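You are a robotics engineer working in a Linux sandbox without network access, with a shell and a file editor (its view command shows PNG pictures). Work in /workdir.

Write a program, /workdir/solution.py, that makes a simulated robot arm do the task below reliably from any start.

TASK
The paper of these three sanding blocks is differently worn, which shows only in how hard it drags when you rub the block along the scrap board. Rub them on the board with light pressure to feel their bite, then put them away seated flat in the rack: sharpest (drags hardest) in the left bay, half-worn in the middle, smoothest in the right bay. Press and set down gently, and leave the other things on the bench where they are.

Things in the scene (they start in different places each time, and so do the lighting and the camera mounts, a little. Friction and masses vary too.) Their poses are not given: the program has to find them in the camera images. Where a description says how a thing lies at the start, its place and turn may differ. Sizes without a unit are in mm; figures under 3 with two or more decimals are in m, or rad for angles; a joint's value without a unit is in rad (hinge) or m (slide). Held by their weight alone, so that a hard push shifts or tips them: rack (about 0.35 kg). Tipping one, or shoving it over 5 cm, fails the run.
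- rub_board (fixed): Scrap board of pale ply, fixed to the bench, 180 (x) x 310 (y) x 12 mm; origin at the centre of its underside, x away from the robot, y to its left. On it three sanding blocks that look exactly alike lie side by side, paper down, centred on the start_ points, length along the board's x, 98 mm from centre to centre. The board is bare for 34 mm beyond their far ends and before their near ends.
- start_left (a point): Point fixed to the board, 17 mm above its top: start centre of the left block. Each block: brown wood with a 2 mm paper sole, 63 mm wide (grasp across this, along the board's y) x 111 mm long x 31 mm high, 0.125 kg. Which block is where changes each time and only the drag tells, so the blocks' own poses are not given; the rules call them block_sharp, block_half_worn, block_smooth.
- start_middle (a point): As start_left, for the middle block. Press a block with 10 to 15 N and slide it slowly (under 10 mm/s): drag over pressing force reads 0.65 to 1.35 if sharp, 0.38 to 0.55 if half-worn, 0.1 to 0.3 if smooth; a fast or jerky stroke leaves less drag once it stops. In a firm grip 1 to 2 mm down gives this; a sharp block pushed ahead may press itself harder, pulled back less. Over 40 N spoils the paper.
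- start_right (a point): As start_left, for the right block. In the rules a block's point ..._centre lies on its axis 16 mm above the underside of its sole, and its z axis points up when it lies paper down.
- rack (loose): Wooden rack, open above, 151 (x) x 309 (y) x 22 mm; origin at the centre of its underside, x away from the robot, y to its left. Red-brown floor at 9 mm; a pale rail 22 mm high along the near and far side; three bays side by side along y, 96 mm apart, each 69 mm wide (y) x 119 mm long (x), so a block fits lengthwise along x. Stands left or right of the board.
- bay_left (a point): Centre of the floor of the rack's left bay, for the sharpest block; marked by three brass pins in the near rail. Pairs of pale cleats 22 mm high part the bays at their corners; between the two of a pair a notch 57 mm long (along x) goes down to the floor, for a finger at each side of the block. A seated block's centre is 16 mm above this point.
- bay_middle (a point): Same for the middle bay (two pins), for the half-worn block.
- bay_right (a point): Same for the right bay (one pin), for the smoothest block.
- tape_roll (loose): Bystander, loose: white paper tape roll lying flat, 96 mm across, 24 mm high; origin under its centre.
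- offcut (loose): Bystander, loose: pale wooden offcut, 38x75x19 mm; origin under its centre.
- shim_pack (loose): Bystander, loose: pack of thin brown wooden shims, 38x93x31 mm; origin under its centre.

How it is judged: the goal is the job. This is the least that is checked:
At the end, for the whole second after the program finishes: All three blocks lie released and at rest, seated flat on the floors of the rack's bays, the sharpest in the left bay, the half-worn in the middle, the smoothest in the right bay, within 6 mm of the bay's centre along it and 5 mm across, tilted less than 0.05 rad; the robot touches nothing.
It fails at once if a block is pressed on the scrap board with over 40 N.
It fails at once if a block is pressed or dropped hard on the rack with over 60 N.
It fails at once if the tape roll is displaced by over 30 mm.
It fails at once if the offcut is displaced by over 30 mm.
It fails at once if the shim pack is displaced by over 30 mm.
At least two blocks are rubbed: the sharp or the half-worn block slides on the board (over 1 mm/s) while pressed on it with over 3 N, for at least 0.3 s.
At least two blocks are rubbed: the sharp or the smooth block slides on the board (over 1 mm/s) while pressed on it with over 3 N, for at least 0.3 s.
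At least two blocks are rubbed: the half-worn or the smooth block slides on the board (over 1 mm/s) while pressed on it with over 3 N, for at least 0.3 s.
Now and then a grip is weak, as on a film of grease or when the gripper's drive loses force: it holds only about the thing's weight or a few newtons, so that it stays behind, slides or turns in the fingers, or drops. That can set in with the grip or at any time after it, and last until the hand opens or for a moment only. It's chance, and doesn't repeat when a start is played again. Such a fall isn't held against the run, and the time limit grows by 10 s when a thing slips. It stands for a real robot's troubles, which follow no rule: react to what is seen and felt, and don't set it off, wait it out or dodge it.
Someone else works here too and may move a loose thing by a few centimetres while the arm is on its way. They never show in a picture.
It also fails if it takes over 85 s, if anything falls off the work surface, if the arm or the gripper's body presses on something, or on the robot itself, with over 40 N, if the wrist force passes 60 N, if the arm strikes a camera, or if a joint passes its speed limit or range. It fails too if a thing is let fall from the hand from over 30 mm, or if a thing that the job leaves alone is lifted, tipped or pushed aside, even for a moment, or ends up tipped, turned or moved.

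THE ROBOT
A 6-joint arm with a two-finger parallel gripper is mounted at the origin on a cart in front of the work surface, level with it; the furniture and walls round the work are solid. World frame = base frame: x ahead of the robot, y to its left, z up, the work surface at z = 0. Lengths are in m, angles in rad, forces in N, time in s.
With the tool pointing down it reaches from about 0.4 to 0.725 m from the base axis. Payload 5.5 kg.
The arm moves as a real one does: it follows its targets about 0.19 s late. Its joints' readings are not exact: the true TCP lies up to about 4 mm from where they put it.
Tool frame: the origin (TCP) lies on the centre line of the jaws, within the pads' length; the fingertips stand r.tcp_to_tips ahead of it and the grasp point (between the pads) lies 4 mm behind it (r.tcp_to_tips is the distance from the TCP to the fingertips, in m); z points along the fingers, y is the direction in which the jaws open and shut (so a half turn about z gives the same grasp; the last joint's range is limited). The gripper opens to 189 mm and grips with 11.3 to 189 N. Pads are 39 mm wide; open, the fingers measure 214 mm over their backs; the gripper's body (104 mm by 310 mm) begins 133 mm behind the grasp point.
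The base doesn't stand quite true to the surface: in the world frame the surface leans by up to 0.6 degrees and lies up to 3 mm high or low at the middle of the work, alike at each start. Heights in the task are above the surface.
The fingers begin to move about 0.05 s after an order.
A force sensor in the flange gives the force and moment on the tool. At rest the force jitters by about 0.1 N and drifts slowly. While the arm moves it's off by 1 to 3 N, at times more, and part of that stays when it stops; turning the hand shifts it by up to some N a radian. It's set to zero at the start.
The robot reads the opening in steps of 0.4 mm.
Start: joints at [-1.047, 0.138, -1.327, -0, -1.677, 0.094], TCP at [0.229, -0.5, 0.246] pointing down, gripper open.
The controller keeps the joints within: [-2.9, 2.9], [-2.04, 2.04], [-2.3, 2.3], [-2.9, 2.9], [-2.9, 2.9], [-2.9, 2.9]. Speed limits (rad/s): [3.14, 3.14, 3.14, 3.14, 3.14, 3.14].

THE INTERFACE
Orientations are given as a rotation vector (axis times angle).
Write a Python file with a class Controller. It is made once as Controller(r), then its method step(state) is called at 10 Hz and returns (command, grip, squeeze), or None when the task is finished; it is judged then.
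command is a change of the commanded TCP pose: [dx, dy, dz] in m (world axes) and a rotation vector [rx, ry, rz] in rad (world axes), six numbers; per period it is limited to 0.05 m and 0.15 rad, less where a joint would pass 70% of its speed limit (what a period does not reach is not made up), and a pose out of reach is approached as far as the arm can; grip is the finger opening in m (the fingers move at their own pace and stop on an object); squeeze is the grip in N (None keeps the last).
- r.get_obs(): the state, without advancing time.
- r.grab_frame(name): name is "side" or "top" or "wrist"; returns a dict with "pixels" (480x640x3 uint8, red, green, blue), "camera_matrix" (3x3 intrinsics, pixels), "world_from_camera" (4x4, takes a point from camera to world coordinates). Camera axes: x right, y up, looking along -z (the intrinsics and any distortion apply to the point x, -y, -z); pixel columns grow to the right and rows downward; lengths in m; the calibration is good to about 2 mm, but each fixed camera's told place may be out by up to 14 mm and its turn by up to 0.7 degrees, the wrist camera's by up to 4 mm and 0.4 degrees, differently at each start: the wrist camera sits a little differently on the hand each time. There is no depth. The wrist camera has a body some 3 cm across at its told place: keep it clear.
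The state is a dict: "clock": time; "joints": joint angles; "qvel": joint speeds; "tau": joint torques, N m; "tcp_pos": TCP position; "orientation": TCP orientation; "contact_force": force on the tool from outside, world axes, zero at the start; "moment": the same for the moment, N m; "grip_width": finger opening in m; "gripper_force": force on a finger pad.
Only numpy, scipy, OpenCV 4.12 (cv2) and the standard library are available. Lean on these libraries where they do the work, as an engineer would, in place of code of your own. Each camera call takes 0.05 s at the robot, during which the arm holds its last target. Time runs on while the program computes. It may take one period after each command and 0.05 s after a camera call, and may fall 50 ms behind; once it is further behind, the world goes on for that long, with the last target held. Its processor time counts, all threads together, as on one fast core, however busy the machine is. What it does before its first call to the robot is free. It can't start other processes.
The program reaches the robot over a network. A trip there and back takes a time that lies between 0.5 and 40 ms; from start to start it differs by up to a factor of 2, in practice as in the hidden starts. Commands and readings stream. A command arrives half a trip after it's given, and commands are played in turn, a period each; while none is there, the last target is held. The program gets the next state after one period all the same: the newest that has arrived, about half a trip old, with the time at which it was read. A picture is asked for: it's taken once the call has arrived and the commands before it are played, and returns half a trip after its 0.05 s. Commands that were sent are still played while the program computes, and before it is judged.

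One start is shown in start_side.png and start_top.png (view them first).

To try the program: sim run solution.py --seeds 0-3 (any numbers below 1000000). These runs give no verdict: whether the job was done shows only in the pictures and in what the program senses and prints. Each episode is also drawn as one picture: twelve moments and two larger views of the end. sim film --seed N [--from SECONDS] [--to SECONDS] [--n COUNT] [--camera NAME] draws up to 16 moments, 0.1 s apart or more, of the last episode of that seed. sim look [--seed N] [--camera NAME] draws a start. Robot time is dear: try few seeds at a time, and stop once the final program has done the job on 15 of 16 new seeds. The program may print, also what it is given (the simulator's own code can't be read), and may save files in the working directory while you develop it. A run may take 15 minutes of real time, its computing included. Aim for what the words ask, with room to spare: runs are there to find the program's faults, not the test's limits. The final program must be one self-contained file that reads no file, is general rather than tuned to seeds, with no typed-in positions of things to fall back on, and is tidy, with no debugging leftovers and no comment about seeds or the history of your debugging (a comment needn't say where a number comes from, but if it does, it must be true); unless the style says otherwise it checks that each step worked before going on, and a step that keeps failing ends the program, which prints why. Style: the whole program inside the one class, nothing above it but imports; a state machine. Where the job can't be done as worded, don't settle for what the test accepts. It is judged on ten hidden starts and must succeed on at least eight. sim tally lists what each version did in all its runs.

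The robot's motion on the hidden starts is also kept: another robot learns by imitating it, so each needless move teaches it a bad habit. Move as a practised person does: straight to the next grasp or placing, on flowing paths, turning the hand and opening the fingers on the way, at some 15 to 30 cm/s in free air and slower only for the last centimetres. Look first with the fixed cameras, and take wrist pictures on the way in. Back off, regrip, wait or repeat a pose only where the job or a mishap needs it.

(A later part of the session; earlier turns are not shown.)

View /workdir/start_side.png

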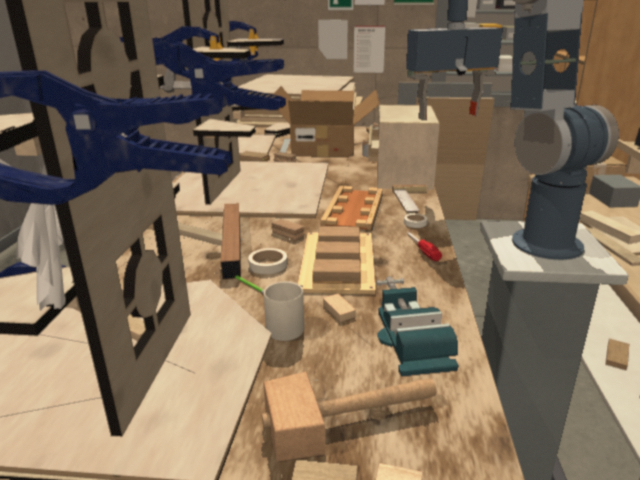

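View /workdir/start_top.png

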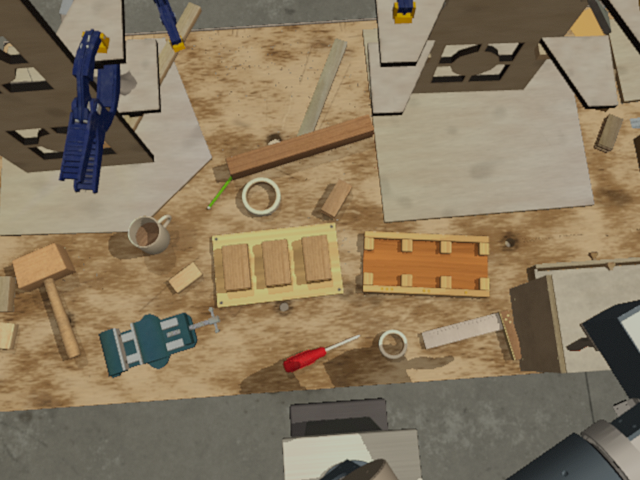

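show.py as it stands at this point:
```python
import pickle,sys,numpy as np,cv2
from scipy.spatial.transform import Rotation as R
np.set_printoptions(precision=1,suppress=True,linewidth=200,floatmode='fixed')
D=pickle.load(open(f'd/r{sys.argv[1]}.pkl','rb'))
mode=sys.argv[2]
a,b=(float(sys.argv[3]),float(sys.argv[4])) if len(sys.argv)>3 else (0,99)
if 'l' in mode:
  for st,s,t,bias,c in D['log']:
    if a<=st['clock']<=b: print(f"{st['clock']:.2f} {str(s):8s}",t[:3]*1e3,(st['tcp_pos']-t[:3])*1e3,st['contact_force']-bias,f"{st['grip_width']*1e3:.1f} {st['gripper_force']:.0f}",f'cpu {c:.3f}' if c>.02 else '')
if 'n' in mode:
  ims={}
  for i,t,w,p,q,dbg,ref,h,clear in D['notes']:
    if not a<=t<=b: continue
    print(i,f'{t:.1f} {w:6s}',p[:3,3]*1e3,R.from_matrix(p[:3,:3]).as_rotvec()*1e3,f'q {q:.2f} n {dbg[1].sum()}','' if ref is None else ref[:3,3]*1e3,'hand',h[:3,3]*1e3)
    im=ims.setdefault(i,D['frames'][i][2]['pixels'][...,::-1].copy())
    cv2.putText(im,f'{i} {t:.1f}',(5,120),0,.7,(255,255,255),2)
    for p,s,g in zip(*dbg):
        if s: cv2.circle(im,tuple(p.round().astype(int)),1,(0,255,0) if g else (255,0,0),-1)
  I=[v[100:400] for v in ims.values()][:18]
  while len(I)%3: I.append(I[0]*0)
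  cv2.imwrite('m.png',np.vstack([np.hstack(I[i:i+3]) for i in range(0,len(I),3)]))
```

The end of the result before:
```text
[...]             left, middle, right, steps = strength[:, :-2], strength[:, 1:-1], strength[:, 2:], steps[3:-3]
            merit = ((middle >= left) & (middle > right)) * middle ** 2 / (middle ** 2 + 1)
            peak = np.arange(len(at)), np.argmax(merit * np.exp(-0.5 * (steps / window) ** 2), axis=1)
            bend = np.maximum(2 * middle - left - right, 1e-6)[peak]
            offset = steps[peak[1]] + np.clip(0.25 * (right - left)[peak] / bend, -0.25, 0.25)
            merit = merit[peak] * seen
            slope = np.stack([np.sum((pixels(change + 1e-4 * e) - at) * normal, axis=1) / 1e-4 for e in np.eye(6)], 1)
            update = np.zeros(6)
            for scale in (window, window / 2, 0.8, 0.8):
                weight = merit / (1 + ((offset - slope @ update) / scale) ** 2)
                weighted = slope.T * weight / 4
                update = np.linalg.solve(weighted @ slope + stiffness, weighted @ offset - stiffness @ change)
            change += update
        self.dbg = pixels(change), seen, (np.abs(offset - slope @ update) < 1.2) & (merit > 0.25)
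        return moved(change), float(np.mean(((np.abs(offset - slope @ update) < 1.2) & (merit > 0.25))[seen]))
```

```bash
cd /workdir; python3 show.py 13074 n 0 45 | grep rack; python3 show.py 13074 l 9.8 10.5;  python3 show.py 13074 l 25.3 26; python3 show.py 13074 l 13.5 19.5; python3 show.py 98216 n 30 60 | grep rack;  python3 show.py 98216 l 33.3 34; python3 show.py 98216 n 46 60 >/dev/null
```

View /workdir/m.png

```text
5 8.9 rack   [445.5 153.9   3.8] [  1.1   0.1 123.7] q 0.72 n 171  hand [473.2 124.8  69.5]
6 9.7 rack   [445.1 153.8   1.2] [  0.7  -0.6 123.7] q 0.81 n 199  hand [436.5 246.9  65.7]
7 19.7 rack   [445.6 152.6   2.1] [  1.4  -0.1 120.5] q 0.99 n 194  hand [466.1 248.2  77.3]
11 24.4 rack   [445.8 152.6   4.0] [  1.1  -0.1 118.5] q 0.91 n 164  hand [463.5 124.3  73.2]
12 25.2 rack   [445.4 152.5   1.4] [  0.8  -0.6 119.5] q 0.80 n 200  hand [435.5 245.2  62.3]
13 36.0 rack   [456.5 143.4   2.0] [ 0.9  0.3 43.9] q 0.80 n 170  hand [490.7 236.7  77.9]
17 40.7 rack   [456.8 143.6   3.8] [ 1.4 -0.0 41.9] q 0.76 n 170  hand [472.8 124.3  72.0]
18 41.4 rack   [456.7 143.8   1.8] [ 1.1 -0.9 42.5] q 0.97 n 201  hand [453.3 234.2  64.2]
9.89 _seat    [433.2 249.0  46.9] [ 3.5  0.7 12.7] [ 0.6 -1.5 -1.1] 63.3 15 
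9.99 _seat    [433.2 249.0  44.3] [ 2.1  0.5 11.5] [ 0.8 -1.0 -1.2] 63.3 15 
10.09 _carry   [433.2 249.0  60.4] [ 1.4  0.1 -8.0] [  3.1 -10.7  13.3] 63.3 27 
10.19 _carry   [433.2 249.0  69.5] [  1.0  -0.3 -20.0] [  5.5 -15.9   7.0] 63.3 31 
10.29 _carry   [434.5 242.2  71.6] [ -0.9   6.2 -22.6] [ 13.8 -10.1  -1.7] 63.3 26 
10.39 _carry   [437.3 228.5  71.4] [ -7.1  17.7 -18.4] [-0.1 -3.1 -2.0] 63.3 15 
10.49 _carry   [441.3 207.9  71.4] [-10.7  38.0  -9.7] [0.5 0.0 0.3] 63.3 15 
25.41 _seat    [434.3 247.9  46.0] [ 4.0  1.5 12.4] [ 0.5 -0.8 -0.2] 63.3 15 
25.51 _seat    [434.3 247.9  43.6] [ 3.0  1.2 11.6] [ 0.3 -0.8  1.6] 63.3 15 
25.61 _carry   [434.3 247.9  59.4] [ 1.8  0.8 -8.0] [ 1.5 -4.8  5.9] 63.3 20 
25.71 _carry   [434.3 247.9  68.2] [  0.9   0.2 -20.3] [ 1.3 -4.4  1.0] 63.3 19 
25.81 _carry   [435.6 241.0  71.2] [ -1.2   6.6 -23.7] [ 3.2  0.7 -1.6] 63.3 15 
25.91 _carry   [438.3 227.3  71.2] [ -7.7  17.9 -18.8] [-1.6 -1.7 -0.4] 63.3 15 
13.59 _seat    [ 505.7 -115.9   29.6] [0.1 0.1 2.4] [-0.8  1.8 -0.1] 63.3 15 
13.69 _seat    [ 505.7 -115.9   29.0] [0.1 0.1 2.3] [-0.5  1.3 -0.2] 63.3 15 
13.79 _seat    [ 505.7 -115.9   28.4] [0.1 0.1 2.3] [ 0.3  0.9 -0.3] 63.3 15 
13.89 _release [ 505.7 -115.9   30.2] [0.1 0.1 0.0] [-2.3  2.2  9.9] 63.3 15 
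13.99 _release [ 505.7 -115.9   30.2] [ 0.2  0.1 -0.1] [1.8 0.6 1.6] 64.5 0 
14.09 _nudge_rack [ 505.7 -115.9   37.2] [ 0.3  0.1 -7.6] [ 0.2 -0.0 -2.4] 69.3 0 
14.19 _nudge_rack [ 505.7 -115.9   51.2] [  0.3   0.1 -21.6] [ 0.1 -0.4 -2.8] 70.0 0 
14.29 _nudge_rack [ 505.7 -115.9   65.2] [ -0.7   0.2 -35.6] [-0.1  0.8 -1.1] 70.0 0 
14.39 _nudge_rack [ 504.9 -108.9   74.3] [ -4.3  -6.2 -40.5] [-0.4 -0.1 -2.2] 70.0 0 
14.49 _nudge_rack [503.4 -95.0  78.2] [ -1.3 -20.3 -31.4] [1.2 0.6 1.2] 70.0 0 
14.59 _nudge_rack [501.1 -74.2  78.2] [  2.5 -40.7 -17.6] [ 0.0 -2.4  1.1] 70.0 0 
14.69 _nudge_rack [498.0 -46.3  78.2] [  5.7 -61.9  -7.7] [ 0.3 -1.2  2.0] 68.9 0 
14.79 _nudge_rack [494.9 -18.5  78.2] [ 10.3 -76.2  -0.6] [-1.0 -1.3 -1.5] 47.0 0 
14.89 _nudge_rack [491.9   9.3  78.2] [ 14.9 -83.8   4.0] [-0.0  0.4  1.5] 32.2 0 
14.99 _nudge_rack [488.8  37.2  78.2] [ 15.7 -86.3   4.9] [-0.5  1.0 -1.5] 30.2 0 
15.09 _nudge_rack [485.7  65.0  78.2] [ 16.0 -86.9   5.1] [-0.7  0.5 -1.3] 29.9 0 
15.19 _nudge_rack [482.7  92.8  78.2] [ 16.1 -86.9   5.2] [ 0.6 -0.0  0.6] 29.9 0 
15.29 _nudge_rack [479.6 120.7  78.2] [ 16.1 -86.7   5.2] [ 0.8  0.5 -0.1] 29.9 0 
15.39 _nudge_rack [476.5 148.5  78.2] [ 16.0 -86.5   5.1] [1.1 0.1 1.0] 29.9 0 
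15.49 _nudge_rack [473.5 176.3  78.2] [ 14.7 -86.6   5.1] [0.6 1.5 2.0] 29.9 0 
15.59 _nudge_rack [470.7 201.3  78.2] [ 11.4 -84.7   3.0] [-2.3  0.3 -1.3] 29.9 0 
15.69 _nudge_rack [468.5 221.5  78.2] [ 10.0 -77.2   2.6] [ 0.2 -0.8 -0.5] 29.9 0 
15.79 _nudge_rack [466.8 236.7  78.2] [  8.7 -65.5   2.7] [ 0.2  0.5 -1.3] 29.9 0 
15.89 _nudge_rack [465.7 247.1  78.2] [  7.0 -51.5   2.7] [0.6 1.9 1.7] 29.9 0 
15.99 _nudge_rack [465.1 252.6  78.2] [  5.2 -36.6   2.7] [ 0.8  0.6 -0.5] 29.9 0 
16.09 _nudge_rack [465.0 253.0  78.2] [  3.3 -21.1   2.6] [-0.8  0.1 -1.1] 29.9 0 
16.19 _nudge_rack [465.0 253.0  78.2] [  1.7 -10.0   1.9] [-0.1 -0.1 -1.0] 29.9 0 
16.29 _nudge_rack [465.0 253.0  72.2] [ 0.7 -3.8  7.3] [-0.6 -0.8  0.5] 29.9 0 
16.39 _nudge_rack [465.0 253.0  66.2] [ 0.2 -1.4 12.8] [-0.4 -1.9  1.5] 29.9 0 
16.49 _nudge_rack [465.0 253.0  60.2] [-0.5 -0.9 17.7] [-1.4 -2.9  1.7] 29.9 0 
16.59 _nudge_rack [465.0 253.0  54.2] [ 2.0  1.1 21.8] [ 1.7 -1.8  3.2] 29.9 0 
16.69 _nudge_rack [465.0 253.0  48.2] [ 2.7  1.7 22.3] [ 0.0 -0.5  0.7] 29.9 0 
16.79 _nudge_rack [465.0 253.0  42.2] [ 1.7  1.1 21.1] [-0.7 -1.1  1.8] 29.9 0 
16.89 _nudge_rack [465.0 253.0  36.2] [ 0.9  0.6 20.2] [-0.2 -1.9  0.8] 29.9 0 
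16.99 _nudge_rack [465.0 253.0  35.2] [ 0.5  0.3 14.7] [ 0.2 -0.9  1.3] 29.9 0 
17.09 _nudge_rack [465.0 253.0  35.2] [ 0.4 -0.1  8.4] [-1.0 -0.4  0.2] 29.9 0 
17.19 _nudge_rack [465.0 253.0  35.2] [ 0.2 -0.3  3.7] [-1.0 -1.7  0.6] 29.9 0 
17.29 _nudge_rack [465.0 253.0  34.2] [ 0.1 -0.3  2.5] [-0.7 -2.2  1.0] 29.9 0 
17.39 _nudge_rack [465.0 253.0  33.2] [ 0.2 -0.3  2.8] [-0.7 -1.9  1.5] 29.9 0 
17.49 _nudge_rack [465.0 253.0  32.2] [ 0.2 -0.3  3.4] [-0.5 -1.8  1.1] 29.9 0 
17.59 _nudge_rack [465.0 253.0  31.2] [ 0.2 -0.3  3.5] [-0.4 -1.1  0.9] 29.9 0 
17.69 _nudge_rack [465.0 253.0  30.2] [ 0.2 -0.3  3.6] [-0.4 -1.3  1.4] 29.9 0 
17.79 _nudge_rack [465.0 253.0  29.2] [ 0.2 -0.3  3.6] [-0.3 -1.8  1.3] 29.9 0 
17.89 _nudge_rack [465.0 253.0  28.2] [ 0.2 -0.3  3.6] [ 0.2 -2.3  0.8] 29.9 0 
17.99 _nudge_rack [465.0 253.0  27.2] [ 0.2 -0.3  3.6] [-0.2 -1.6  1.0] 29.9 0 
18.09 _nudge_rack [465.0 253.0  26.2] [ 0.2 -0.3  3.6] [-0.9 -1.5  1.3] 29.9 0 
18.19 _nudge_rack [465.0 253.0  25.2] [ 0.1 -0.3  3.6] [-0.6 -1.6  1.2] 29.9 0 
18.29 _nudge_rack [465.0 253.0  24.2] [ 0.1 -0.3  3.5] [-0.1 -2.0  1.1] 29.9 0 
18.39 _nudge_rack [465.0 253.0  23.2] [ 0.1 -0.3  3.5] [-0.8 -2.1  0.6] 29.9 0 
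18.49 _nudge_rack [467.6 251.4  23.2] [-2.4  1.3  2.6] [-0.2 -2.1  1.9] 29.9 0 
18.59 _nudge_rack [470.1 249.8  23.2] [-4.9  2.9  1.5] [-0.6 -1.5  1.6] 29.9 0 
18.69 _nudge_rack [472.6 248.2  23.2] [-7.4  4.5  0.6] [-0.1 -1.9  1.9] 29.9 0 
18.79 _nudge_rack [475.2 246.6  23.2] [-10.1   4.8  -1.0] [-1.1 -0.8  0.9] 29.9 0 
18.89 _nudge_rack [476.5 245.8  28.4] [-10.9   2.9  -8.0] [-6.7  4.0  9.7] 29.9 7 
18.99 _nudge_rack [471.1 247.2  40.6] [ -2.0   0.1 -19.7] [-0.3 -1.5  0.1] 29.9 0 
19.09 _nudge_rack [465.9 248.7  55.6] [  7.8  -1.8 -32.4] [-0.4 -0.1 -0.1] 29.9 1 
19.19 _nudge_rack [465.6 248.8  68.2] [  7.9  -2.8 -40.4] [ 1.3 -0.1 -2.8] 29.9 1 
19.29 _nudge_rack [465.6 248.8  76.0] [  5.1  -3.7 -37.2] [ 0.1 -2.0 -0.5] 29.9 0 
19.39 _nudge_rack [465.6 248.8  78.2] [  2.7  -2.6 -25.4] [-1.9 -1.2  2.4] 29.9 0 
19.49 _nudge_rack [465.6 248.8  78.2] [  1.6  -1.5 -13.1] [-0.1 -0.5  1.4] 29.9 0 
17 32.5 rack   [506.1 176.0   4.3] [  0.5  -0.2 -66.3] q 1.00 n 131  hand [521.3 161.0  90.6]
18 33.2 rack   [506.3 176.5   4.2] [  0.6  -0.7 -65.6] q 0.97 n 135  hand [514.4 269.1  79.5]
19 45.1 rack   [518.4 166.7   4.1] [   0.6   -0.2 -155.8] q 0.92 n 155  hand [568.6 252.2  80.7]
23 51.3 rack   [518.2 166.6   4.1] [   0.6   -0.2 -156.2] q 1.00 n 132  hand [541.5 133.5  91.1]
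24 52.0 rack   [518.3 167.0   4.1] [   0.1   -0.4 -157.0] q 0.97 n 116  hand [536.2 260.0  73.2]
33.42 _seat    [513.3 272.2  53.8] [ 2.4  0.4 16.1] [-0.4 -1.2 -0.2] 63.3 15 
33.52 _seat    [513.3 272.2  50.5] [ 1.5  0.3 14.5] [-0.0 -1.4 -1.3] 63.3 15 
33.62 _carry   [513.3 272.2  68.5] [ 1.5  0.5 -8.0] [ 5.1 -3.1  5.4] 63.3 15 
33.72 _carry   [513.3 272.2  80.7] [  1.4   0.4 -24.4] [ 6.7 -4.1  3.5] 63.3 15 
33.82 _carry   [513.9 265.3  88.0] [ -0.2   6.8 -32.4] [4.3 0.7 0.1] 63.3 15 
33.92 _carry   [515.2 251.3  89.8] [ -5.9  18.2 -28.7] [-2.1 -1.3 -2.3] 63.3 15
```

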